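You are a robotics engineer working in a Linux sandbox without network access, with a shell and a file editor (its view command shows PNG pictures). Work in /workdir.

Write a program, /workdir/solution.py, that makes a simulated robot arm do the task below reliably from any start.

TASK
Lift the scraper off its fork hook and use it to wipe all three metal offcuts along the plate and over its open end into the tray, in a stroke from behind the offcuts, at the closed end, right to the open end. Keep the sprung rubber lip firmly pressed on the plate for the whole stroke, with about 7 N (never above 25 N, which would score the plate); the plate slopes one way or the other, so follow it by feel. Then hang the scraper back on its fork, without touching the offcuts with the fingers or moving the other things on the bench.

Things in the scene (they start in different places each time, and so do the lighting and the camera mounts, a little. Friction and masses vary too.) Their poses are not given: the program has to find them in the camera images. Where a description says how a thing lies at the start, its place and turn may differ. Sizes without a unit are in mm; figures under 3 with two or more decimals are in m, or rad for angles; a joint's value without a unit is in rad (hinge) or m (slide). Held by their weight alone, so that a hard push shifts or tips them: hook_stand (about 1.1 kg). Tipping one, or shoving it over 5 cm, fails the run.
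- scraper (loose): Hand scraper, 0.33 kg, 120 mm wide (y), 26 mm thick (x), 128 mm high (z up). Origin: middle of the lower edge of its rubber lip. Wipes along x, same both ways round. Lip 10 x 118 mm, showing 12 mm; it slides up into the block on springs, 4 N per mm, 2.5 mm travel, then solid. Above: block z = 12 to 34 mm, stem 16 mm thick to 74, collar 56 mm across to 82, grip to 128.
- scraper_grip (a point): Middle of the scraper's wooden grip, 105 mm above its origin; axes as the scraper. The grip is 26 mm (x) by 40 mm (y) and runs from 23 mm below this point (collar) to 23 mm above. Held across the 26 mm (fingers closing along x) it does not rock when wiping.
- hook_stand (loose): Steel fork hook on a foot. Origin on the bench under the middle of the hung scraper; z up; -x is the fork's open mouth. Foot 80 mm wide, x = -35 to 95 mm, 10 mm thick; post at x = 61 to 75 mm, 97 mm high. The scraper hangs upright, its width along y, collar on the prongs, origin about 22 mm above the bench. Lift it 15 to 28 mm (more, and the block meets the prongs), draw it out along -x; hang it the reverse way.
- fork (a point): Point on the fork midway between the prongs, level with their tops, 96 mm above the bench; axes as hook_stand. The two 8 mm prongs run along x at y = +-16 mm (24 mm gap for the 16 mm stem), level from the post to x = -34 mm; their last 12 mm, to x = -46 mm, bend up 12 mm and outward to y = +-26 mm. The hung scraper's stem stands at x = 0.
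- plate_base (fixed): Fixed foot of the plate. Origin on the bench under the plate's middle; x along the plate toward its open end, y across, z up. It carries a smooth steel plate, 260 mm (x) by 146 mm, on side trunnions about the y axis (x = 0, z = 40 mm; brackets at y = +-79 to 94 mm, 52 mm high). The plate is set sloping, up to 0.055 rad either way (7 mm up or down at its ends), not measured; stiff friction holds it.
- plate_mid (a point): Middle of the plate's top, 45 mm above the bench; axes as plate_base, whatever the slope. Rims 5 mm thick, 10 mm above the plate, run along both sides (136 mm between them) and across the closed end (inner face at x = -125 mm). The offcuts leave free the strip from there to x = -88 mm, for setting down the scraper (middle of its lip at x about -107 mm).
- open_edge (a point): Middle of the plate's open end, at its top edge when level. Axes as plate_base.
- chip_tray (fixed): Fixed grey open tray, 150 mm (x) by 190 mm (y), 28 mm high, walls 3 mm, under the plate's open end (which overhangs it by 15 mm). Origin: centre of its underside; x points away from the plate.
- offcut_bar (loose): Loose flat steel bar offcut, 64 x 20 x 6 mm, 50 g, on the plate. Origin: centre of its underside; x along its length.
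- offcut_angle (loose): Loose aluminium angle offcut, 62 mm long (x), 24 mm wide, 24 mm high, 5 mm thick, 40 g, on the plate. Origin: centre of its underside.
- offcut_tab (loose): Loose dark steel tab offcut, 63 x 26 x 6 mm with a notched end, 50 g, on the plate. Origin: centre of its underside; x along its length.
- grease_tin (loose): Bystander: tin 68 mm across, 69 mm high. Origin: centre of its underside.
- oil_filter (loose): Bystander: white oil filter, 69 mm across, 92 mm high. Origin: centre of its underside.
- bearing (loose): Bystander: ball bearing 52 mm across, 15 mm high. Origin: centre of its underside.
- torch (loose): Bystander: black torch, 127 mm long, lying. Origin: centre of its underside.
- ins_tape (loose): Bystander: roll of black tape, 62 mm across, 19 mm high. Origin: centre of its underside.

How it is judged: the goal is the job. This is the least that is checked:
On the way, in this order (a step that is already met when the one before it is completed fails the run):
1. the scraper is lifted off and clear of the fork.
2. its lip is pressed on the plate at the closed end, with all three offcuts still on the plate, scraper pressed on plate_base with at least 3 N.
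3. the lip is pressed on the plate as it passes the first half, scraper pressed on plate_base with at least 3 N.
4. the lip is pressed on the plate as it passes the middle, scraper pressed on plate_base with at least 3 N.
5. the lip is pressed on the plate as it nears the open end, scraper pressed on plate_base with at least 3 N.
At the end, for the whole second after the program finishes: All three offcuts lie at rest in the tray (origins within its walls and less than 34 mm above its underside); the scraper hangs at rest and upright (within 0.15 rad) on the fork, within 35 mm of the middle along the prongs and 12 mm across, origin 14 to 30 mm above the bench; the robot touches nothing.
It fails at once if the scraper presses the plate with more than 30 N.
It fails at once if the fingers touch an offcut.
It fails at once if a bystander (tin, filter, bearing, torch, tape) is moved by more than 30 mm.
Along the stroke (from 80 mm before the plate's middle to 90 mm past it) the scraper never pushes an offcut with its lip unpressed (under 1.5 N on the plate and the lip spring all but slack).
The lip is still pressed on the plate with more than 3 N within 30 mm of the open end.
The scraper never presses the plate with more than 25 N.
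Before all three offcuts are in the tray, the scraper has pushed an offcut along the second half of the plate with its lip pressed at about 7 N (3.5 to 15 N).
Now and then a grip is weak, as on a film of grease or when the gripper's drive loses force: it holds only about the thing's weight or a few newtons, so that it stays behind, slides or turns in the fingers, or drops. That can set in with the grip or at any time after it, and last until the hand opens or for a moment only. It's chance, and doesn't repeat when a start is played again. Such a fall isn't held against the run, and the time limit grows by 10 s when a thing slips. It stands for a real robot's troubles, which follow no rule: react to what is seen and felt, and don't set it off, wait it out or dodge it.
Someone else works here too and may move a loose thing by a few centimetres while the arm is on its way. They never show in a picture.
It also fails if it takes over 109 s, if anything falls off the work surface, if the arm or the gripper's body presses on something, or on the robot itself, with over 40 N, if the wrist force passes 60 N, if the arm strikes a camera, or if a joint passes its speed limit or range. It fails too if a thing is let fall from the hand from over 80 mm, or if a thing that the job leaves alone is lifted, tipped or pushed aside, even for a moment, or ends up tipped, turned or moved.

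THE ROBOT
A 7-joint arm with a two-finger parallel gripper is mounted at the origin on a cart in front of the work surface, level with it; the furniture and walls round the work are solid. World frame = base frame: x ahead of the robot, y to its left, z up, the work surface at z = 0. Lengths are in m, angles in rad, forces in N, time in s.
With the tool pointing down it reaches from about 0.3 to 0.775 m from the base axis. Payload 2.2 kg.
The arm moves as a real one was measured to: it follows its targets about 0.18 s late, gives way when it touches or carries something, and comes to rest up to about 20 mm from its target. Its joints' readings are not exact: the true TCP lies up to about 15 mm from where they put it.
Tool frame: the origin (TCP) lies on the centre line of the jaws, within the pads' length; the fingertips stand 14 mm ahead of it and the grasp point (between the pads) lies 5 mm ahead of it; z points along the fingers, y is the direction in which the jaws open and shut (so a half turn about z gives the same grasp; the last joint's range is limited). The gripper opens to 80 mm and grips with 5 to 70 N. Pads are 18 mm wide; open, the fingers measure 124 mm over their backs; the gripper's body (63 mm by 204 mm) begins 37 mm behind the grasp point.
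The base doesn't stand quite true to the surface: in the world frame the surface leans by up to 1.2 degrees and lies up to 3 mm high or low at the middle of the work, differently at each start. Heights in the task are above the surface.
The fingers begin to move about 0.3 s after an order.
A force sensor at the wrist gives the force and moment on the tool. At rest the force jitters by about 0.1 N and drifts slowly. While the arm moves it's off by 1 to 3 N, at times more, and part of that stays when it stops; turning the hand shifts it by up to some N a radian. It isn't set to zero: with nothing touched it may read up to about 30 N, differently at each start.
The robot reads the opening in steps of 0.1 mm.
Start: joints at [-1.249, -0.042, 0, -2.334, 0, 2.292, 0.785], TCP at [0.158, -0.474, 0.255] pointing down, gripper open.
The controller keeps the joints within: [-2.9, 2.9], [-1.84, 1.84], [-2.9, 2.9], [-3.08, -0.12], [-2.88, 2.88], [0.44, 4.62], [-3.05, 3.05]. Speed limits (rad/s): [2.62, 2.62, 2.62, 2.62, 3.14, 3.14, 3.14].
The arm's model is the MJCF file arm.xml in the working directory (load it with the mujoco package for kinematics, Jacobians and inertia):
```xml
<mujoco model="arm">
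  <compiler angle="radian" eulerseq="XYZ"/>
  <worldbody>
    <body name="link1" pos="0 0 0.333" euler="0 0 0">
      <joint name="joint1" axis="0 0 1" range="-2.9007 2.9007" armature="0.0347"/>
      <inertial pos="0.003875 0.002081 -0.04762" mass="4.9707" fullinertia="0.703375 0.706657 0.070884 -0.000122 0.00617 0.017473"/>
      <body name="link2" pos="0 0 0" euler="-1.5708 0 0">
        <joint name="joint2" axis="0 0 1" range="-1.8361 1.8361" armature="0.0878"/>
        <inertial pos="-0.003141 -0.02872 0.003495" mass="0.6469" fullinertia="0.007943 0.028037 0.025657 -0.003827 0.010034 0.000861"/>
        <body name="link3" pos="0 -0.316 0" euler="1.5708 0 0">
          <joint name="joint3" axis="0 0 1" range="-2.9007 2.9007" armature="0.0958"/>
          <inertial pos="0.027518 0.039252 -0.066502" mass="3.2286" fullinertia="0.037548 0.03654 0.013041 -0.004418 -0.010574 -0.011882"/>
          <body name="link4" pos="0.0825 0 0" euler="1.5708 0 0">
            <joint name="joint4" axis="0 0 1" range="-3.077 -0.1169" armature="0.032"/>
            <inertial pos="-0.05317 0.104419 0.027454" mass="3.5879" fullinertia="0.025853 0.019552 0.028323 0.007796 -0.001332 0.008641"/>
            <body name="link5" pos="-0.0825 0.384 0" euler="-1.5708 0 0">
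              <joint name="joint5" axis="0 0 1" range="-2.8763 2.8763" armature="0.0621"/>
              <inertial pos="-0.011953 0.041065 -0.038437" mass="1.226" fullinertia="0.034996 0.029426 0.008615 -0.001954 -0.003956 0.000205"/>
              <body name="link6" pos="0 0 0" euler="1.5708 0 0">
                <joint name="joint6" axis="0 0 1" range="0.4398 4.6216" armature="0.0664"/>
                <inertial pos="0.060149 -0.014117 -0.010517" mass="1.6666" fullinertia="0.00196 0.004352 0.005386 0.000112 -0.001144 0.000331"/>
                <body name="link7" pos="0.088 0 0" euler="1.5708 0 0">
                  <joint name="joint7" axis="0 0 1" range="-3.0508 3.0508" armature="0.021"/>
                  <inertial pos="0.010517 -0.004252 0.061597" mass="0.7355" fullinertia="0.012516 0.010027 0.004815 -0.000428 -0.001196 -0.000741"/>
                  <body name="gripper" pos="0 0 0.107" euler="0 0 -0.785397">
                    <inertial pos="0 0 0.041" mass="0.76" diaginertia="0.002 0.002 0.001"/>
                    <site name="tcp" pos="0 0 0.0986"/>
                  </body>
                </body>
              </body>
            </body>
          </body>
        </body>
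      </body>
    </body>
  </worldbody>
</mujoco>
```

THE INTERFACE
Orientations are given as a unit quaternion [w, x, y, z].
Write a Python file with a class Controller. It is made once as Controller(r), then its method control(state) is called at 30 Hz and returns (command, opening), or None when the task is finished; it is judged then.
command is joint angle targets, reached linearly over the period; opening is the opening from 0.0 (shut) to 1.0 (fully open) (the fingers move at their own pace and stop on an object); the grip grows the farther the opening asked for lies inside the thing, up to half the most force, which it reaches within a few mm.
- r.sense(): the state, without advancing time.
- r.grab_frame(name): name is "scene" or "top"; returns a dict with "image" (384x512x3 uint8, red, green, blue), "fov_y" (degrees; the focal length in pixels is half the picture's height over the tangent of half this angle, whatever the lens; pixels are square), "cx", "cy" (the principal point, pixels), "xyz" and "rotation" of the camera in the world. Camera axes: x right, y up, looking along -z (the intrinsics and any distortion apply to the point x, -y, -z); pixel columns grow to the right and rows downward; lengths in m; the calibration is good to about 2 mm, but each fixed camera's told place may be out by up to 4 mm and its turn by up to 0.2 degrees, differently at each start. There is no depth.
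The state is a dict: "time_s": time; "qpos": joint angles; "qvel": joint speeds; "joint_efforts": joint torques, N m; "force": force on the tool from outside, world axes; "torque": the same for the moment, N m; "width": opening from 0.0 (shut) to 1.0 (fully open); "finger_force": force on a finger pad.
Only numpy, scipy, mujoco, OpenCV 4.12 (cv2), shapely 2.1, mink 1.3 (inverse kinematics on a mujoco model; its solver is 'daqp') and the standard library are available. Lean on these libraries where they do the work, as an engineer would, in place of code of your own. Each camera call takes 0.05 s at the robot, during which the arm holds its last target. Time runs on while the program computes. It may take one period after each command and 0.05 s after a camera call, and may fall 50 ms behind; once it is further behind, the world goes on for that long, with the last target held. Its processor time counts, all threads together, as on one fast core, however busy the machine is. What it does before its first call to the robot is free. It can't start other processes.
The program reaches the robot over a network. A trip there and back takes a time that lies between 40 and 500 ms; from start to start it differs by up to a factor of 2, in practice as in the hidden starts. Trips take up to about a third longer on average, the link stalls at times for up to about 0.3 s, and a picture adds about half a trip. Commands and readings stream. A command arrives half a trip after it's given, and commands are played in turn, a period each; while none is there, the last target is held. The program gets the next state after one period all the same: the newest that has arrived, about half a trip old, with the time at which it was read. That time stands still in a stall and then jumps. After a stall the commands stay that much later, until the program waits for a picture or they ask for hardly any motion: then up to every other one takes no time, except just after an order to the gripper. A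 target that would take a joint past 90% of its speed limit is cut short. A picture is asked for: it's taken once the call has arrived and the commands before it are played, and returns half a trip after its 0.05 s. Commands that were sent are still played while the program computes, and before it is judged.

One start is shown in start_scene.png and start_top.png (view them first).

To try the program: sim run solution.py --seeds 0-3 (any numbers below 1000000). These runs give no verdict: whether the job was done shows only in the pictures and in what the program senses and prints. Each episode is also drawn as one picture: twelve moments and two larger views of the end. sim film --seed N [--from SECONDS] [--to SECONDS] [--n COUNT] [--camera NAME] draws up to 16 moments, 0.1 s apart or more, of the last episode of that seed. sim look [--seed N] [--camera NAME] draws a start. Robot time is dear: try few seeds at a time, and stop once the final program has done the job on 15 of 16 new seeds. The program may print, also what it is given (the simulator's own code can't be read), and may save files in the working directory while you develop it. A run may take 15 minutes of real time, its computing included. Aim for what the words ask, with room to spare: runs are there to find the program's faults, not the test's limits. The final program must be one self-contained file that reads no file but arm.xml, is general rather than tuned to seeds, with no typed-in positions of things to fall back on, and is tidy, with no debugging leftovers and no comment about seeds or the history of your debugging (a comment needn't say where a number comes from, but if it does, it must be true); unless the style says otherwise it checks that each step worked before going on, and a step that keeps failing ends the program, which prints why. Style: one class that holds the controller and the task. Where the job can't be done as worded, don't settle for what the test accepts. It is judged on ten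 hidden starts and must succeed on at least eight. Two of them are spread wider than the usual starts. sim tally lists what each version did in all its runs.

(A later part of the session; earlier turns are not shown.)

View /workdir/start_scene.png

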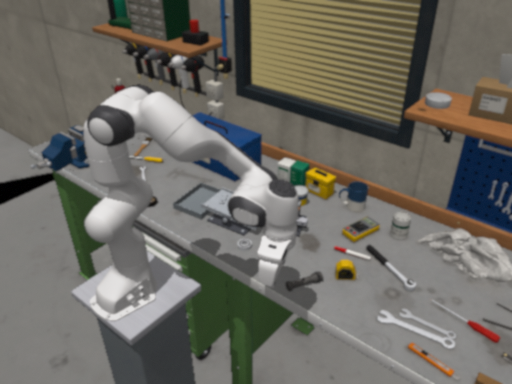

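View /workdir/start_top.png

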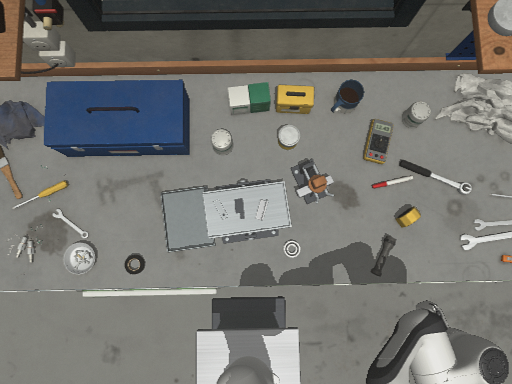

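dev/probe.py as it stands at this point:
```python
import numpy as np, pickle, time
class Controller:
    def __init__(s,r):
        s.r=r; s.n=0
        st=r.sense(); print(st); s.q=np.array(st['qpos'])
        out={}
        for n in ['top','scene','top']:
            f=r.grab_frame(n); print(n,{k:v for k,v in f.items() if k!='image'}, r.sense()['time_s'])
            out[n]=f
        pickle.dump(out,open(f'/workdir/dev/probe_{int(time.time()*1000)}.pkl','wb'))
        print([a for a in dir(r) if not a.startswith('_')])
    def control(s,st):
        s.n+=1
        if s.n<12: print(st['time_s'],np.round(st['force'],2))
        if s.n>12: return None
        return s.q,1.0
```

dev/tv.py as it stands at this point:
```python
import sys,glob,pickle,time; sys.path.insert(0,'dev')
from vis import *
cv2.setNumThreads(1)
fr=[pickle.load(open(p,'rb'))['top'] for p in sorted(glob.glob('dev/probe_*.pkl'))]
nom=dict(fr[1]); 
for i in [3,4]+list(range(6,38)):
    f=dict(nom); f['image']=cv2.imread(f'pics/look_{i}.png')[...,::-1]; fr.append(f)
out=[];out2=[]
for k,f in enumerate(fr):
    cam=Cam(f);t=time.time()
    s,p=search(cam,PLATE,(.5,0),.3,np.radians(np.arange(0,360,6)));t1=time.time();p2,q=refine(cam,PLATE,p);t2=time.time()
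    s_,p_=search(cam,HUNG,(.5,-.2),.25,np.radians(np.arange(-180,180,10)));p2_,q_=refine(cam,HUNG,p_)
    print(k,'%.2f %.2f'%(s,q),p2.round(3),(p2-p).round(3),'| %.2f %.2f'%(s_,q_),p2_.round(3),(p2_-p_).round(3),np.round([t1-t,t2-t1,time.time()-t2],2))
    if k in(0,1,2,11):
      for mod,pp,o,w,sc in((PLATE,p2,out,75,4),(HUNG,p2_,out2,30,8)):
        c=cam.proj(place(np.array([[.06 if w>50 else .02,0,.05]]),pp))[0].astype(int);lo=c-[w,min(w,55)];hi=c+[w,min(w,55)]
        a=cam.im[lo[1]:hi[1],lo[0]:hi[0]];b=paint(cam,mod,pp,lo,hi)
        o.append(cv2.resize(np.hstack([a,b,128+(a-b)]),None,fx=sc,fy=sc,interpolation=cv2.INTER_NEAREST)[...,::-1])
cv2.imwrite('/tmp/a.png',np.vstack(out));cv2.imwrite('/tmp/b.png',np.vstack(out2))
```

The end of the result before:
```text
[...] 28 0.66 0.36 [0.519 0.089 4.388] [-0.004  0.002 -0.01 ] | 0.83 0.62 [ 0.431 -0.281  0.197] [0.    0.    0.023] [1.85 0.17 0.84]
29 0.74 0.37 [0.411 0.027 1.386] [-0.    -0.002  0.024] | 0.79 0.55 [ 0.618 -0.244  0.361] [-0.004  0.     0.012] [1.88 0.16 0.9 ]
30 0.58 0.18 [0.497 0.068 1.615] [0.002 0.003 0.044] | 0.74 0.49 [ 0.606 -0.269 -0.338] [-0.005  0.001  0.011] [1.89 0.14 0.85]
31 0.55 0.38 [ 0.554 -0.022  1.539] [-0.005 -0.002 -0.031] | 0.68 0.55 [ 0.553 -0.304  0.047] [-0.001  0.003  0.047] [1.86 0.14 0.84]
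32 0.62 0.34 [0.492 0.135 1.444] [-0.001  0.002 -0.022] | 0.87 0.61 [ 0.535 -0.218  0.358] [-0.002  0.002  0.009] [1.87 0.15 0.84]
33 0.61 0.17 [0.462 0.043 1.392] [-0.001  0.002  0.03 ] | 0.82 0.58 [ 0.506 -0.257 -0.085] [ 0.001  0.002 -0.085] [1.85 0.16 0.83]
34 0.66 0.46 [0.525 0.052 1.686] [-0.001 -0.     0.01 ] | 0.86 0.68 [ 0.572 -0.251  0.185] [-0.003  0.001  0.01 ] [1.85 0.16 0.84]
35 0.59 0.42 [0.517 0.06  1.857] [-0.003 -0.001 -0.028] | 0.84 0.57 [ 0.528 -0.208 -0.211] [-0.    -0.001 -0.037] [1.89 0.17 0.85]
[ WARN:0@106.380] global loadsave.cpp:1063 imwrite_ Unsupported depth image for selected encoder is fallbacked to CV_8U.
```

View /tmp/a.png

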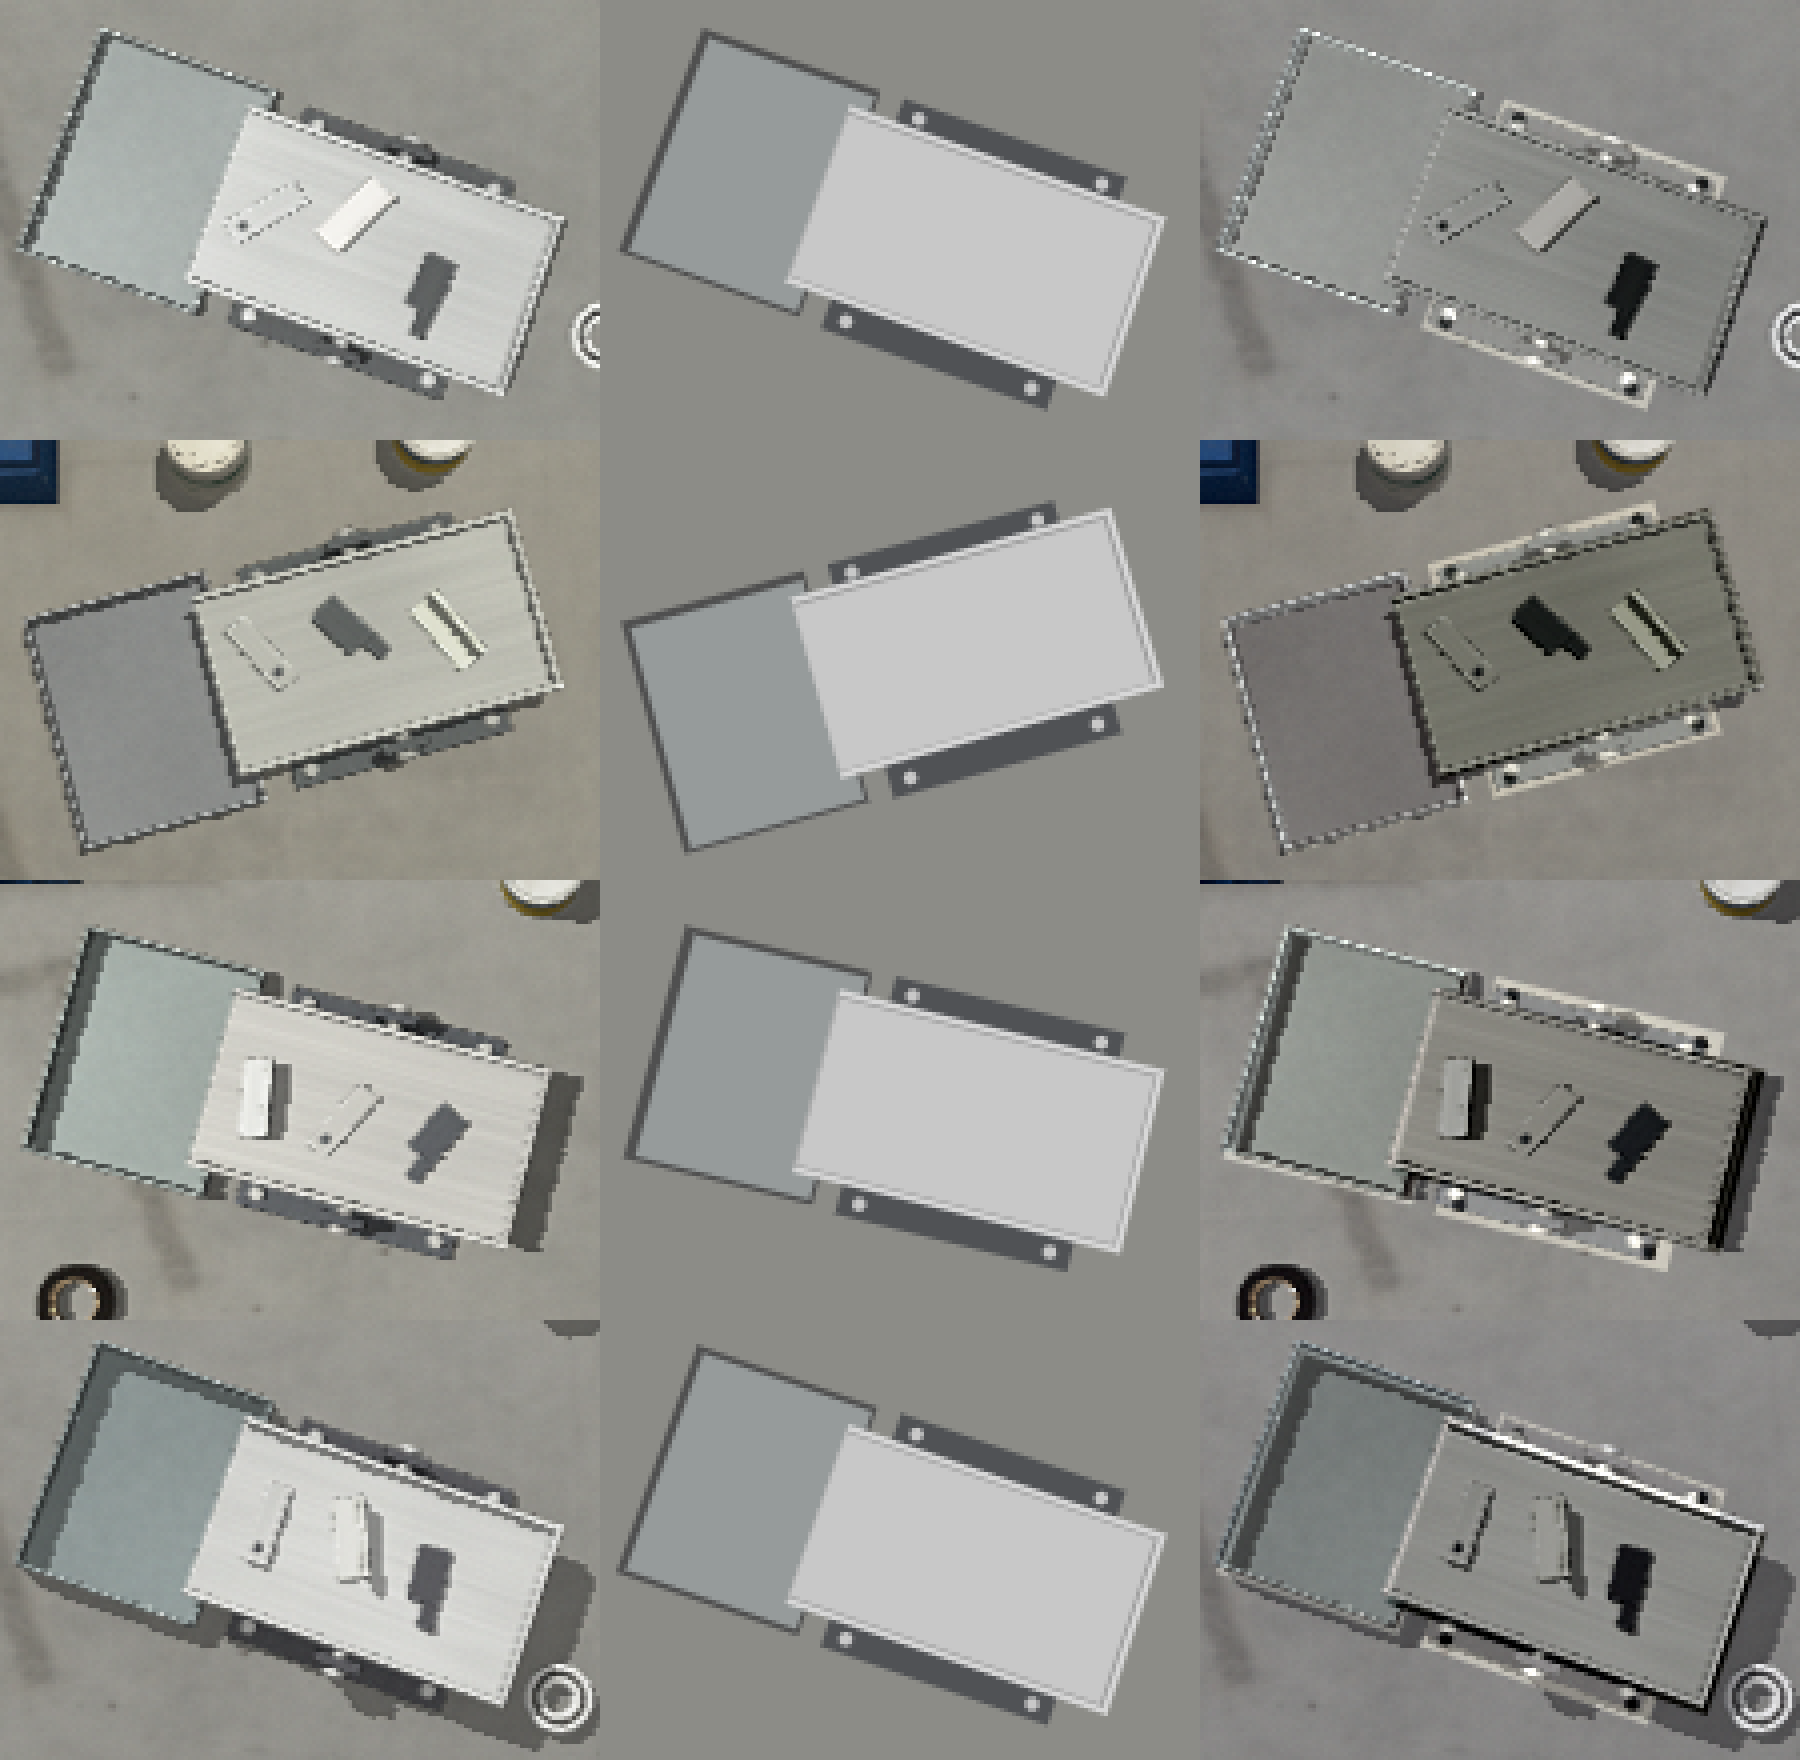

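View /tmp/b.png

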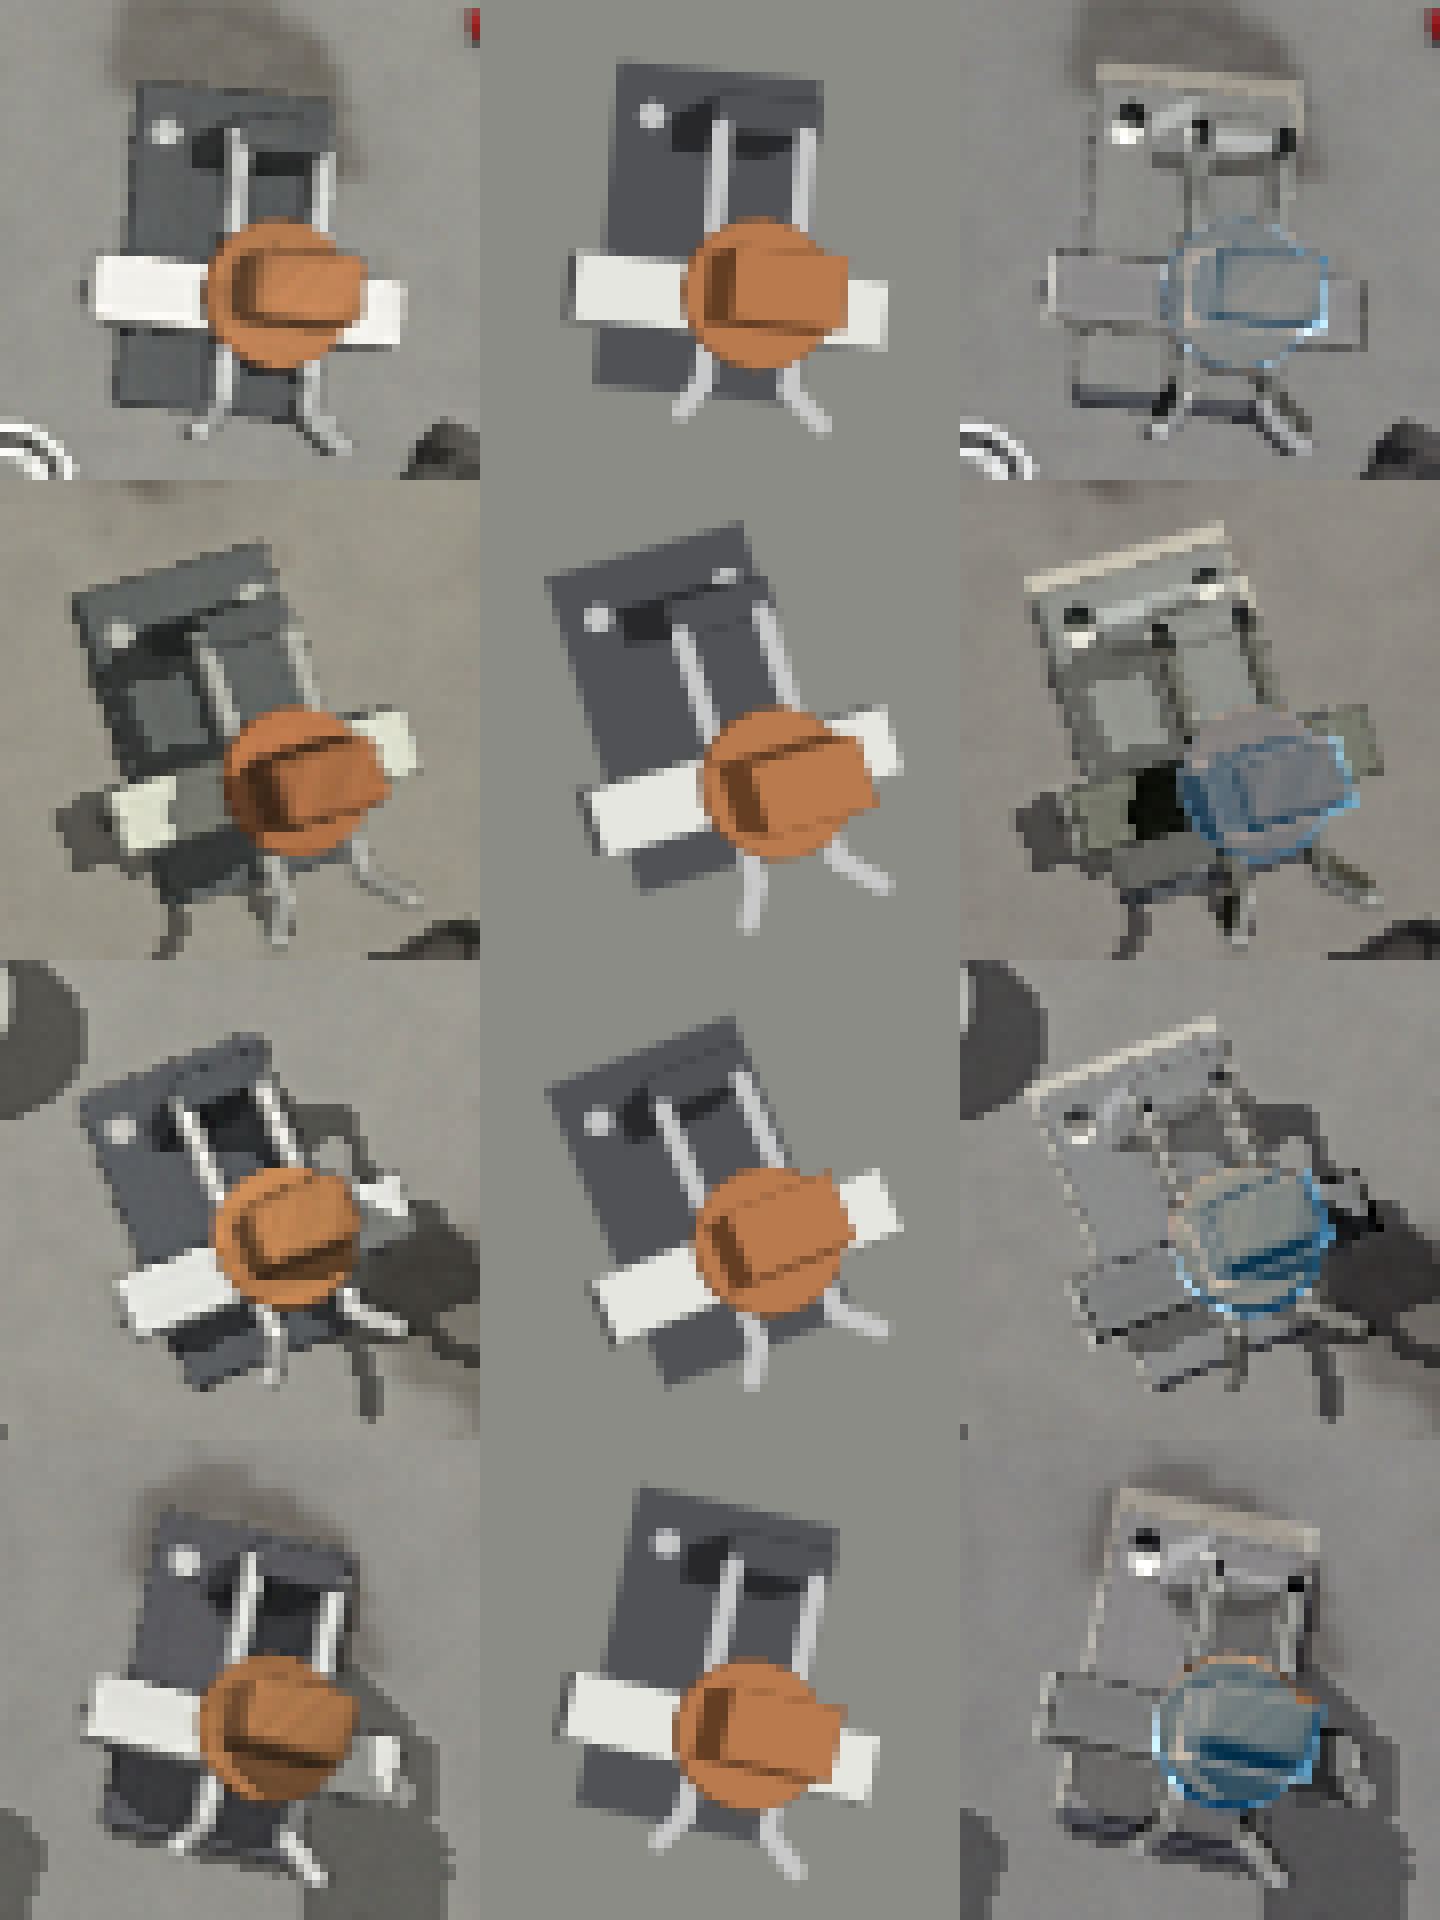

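```bash
cd /workdir; cat > dev/exp1.py <<'E'
import sys; sys.path.insert(0,'/workdir/dev')
E
cat dev/vis.py >> dev/exp1.py; cat >> dev/exp1.py <<'E'
import mujoco, pickle, time
def down(th): return Rot.from_euler('z',th-np.pi/2).as_matrix()@np.diag([1,-1,-1.])
class Controller:
    def __init__(s,r):
        s.m=mujoco.MjModel.from_xml_path('arm.xml'); s.d=mujoco.MjData(s.m); s.r=r
        s.st=r.sense(); s.q=np.array(s.st['qpos']); s.p,s.R=s.fk(s.q); s.op=1.; s.log=[]; s.pics=[]; s.tag=''
        s.g=s.run()
    def fk(s,q):
        s.d.qpos[:]=q; mujoco.mj_kinematics(s.m,s.d); mujoco.mj_comPos(s.m,s.d); return s.d.site_xpos[0].copy(),s.d.site_xmat[0].reshape(3,3).copy()
    def ik(s,p,R):
        q=s.q.copy()
        for _ in range(3):
            a,B=s.fk(q); J=np.zeros((6,7)); mujoco.mj_jacSite(s.m,s.d,J[:3],J[3:],0)
            e=np.r_[p-a,Rot.from_matrix(R@B.T).as_rotvec()]; Ji=np.linalg.pinv(J); n=np.zeros(7); n[2]=-.1*q[2]
            q+=Ji@e+n-Ji@J@n
        return q
    def move(s,p,R,T,lin=False):
        p0,R0=s.p,s.R; v=Rot.from_matrix(R@R0.T).as_rotvec(); n=int(T*30)
        for i in range(1,n+1):
            u=i/n
            if not lin: u=u**3*(10-15*u+6*u*u)
            s.p=p0+(np.array(p)-p0)*u; s.R=Rot.from_rotvec(v*u).as_matrix()@R0; yield
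    def wait(s,T):
        for _ in range(int(T*30)): yield
    def pic(s):
        s.pics.append((s.tag,s.r.grab_frame('top'),s.r.grab_frame('scene'),s.r.sense()))
    def run(s):
        s.pic(); cam=Cam(s.pics[0][1])
        P=refine(cam,PLATE,search(cam,PLATE,(.5,0),.2,np.radians(np.arange(60,120,6)))[1])[0]
        S=refine(cam,HUNG,search(cam,HUNG,(.5,-.2),.25,np.radians(np.arange(-40,41,10)))[1])[0]
        print(P,S); s.P,s.S=P,S
        s.tag='hover'; yield from s.move([S[0],S[1],.21],down(S[2]),2.5); yield from s.wait(1.5); s.pic()
        s.tag='turn'; yield from s.move([S[0],S[1],.21],down(S[2]+1.57),1.5); yield from s.wait(1); s.pic()
        s.tag='plate'; c=place(np.array([[-.107,0,.18]]),P)[0]; yield from s.move(c,down(P[2]),1.5); yield from s.wait(1); s.pic()
        s.op=0.
        for k in range(3):
            s.tag='ramp%d'%k; e=np.eye(3)[k]*.02
            yield from s.move(c+e,s.R,2,True); yield from s.wait(.7); yield from s.move(c,s.R,2,True); yield from s.wait(.7)
        s.tag='stroke'; c=place(np.array([[.19,0,.18]]),P)[0]; yield from s.move(c,s.R,7,True); yield from s.wait(1); s.pic()
        s.tag='down'; c[2]=.05; yield from s.move(c,s.R,1.5); yield from s.wait(1)
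        f0=s.st['force'].copy(); s.tag='touch'
        while s.st['force'][2]-f0[2]<12 and s.p[2]>-.04: s.p=s.p-[0,0,.01/30]; yield
        yield from s.wait(1.5); s.tag='drag'
        yield from s.move(s.p+[0,.025,0],s.R,2,True); yield from s.wait(.5)
        s.tag='up'; yield from s.move(s.p+[0,0,.03],s.R,3,True); yield from s.wait(1)
    def control(s,st):
        s.st=st
        try: next(s.g)
        except StopIteration:
            pickle.dump((s.log,s.pics,s.P,s.S),open('/workdir/dev/e1.pkl','wb')); return None
        s.q=s.ik(s.p,s.R); a,B=s.fk(st['qpos'])
        s.log.append(dict(st,tag=s.tag,qc=s.q.copy(),pc=s.p.copy(),p=a,er=Rot.from_matrix(B@s.R.T).as_rotvec()))
        return s.q,s.op
E
sim run dev/exp1.py --seeds 0
cat > dev/plot.py <<'E'
import numpy as np,cv2
def plot(t,rows,fn,tags=None,W=1700,H=230):
    out=[]
    for name,Y in rows:
        Y=np.asarray(Y,float).reshape(len(t),-1); im=np.full((H,W,3),255,'u1'); lo,hi=np.nanmin(Y),np.nanmax(Y)+1e-9
        X=((t-t[0])/(t[-1]-t[0])*(W-70)+60); f=lambda y:(H-12-(y-lo)/(hi-lo)*(H-24))
        stp=10**np.floor(np.log10((hi-lo)/2)); stp*=[1,2,5][int((hi-lo)/stp>8)+int((hi-lo)/stp>16)]
        for v in np.arange(np.ceil(lo/stp)*stp,hi,stp):
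            cv2.line(im,(60,int(f(v))),(W,int(f(v))),(225,)*3); cv2.putText(im,'%.3g'%v,(2,int(f(v))+4),0,.4,(0,0,0))
        for s in np.arange(np.ceil(t[0]),t[-1],1 if t[-1]-t[0]<45 else 2):
            x=int(np.interp(s,t,X)); cv2.line(im,(x,0),(x,H),(235,)*3); cv2.putText(im,'%d'%s,(x,H-1),0,.35,(0,0,0))
        if tags is not None:
            n=0
            for i in range(1,len(t)):
                if tags[i]!=tags[i-1]: n+=1; cv2.line(im,(int(X[i]),0),(int(X[i]),H),(170,)*3); cv2.putText(im,tags[i],(int(X[i]),24+12*(n%3)),0,.4,(90,)*3)
        for k in range(Y.shape[1]):
            cv2.polylines(im,[np.int32(np.c_[X,f(Y[:,k])])],False,[(0,0,220),(0,160,0),(220,0,0),(0,150,200),(200,0,200),(160,160,0),(0,0,0)][k],1,cv2.LINE_AA)
        cv2.putText(im,name,(65,12),0,.5,(0,0,0)); out.append(im)
    cv2.imwrite(fn,np.vstack(out))
E
python - <<'E'
import sys;sys.path.insert(0,'dev')
from plot import *;import pickle
L,pics,P,S=pickle.load(open('dev/e1.pkl','rb'));g=lambda k:np.array([l[k] for l in L]);t=g('time_s')
plot(t,[('p-pc mm',np.clip((g('p')-g('pc'))*1e3,-25,25)),('rot err',np.clip(g('er'),-.05,.05)),('q-qc mrad',np.clip(g('qpos')-g('qc'),-.03,.03)*1e3),('F',g('force')-g('force')[0]),('M',g('torque')-g('torque')[0]),('z',np.clip(np.c_[g('p')[:,2],g('pc')[:,2]],-1,.06)*1e3)],'/tmp/a.png',g('tag'),H=280)
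cv2.imwrite('/tmp/b.png',np.vstack([np.hstack([cv2.resize(p[1]['image'][110:290,160:420,::-1],None,fx=3,fy=3,interpolation=2),cv2.resize(p[2]['image'][110:290,120:380,::-1],None,fx=3,fy=3,interpolation=2)]) for p in pics[1:4]]))
E
```

View /tmp/a.png

View /tmp/b.png

```text
seed 0: ran (52.35 s, 0.24 s of it while the program computed)
  peaks (forces smoothed over 0.04 s; joint_speed as a share of its limit): {'wrist_N': 14.6, 'joint_speed': 0.6}
  printed:
    [ 0.47285459 -0.04195113  1.23105787] [ 0.4795884  -0.31147522 -0.09600078]
seed 0 drawn, picture: /workdir/pics/film_3_0.png
1 run
```

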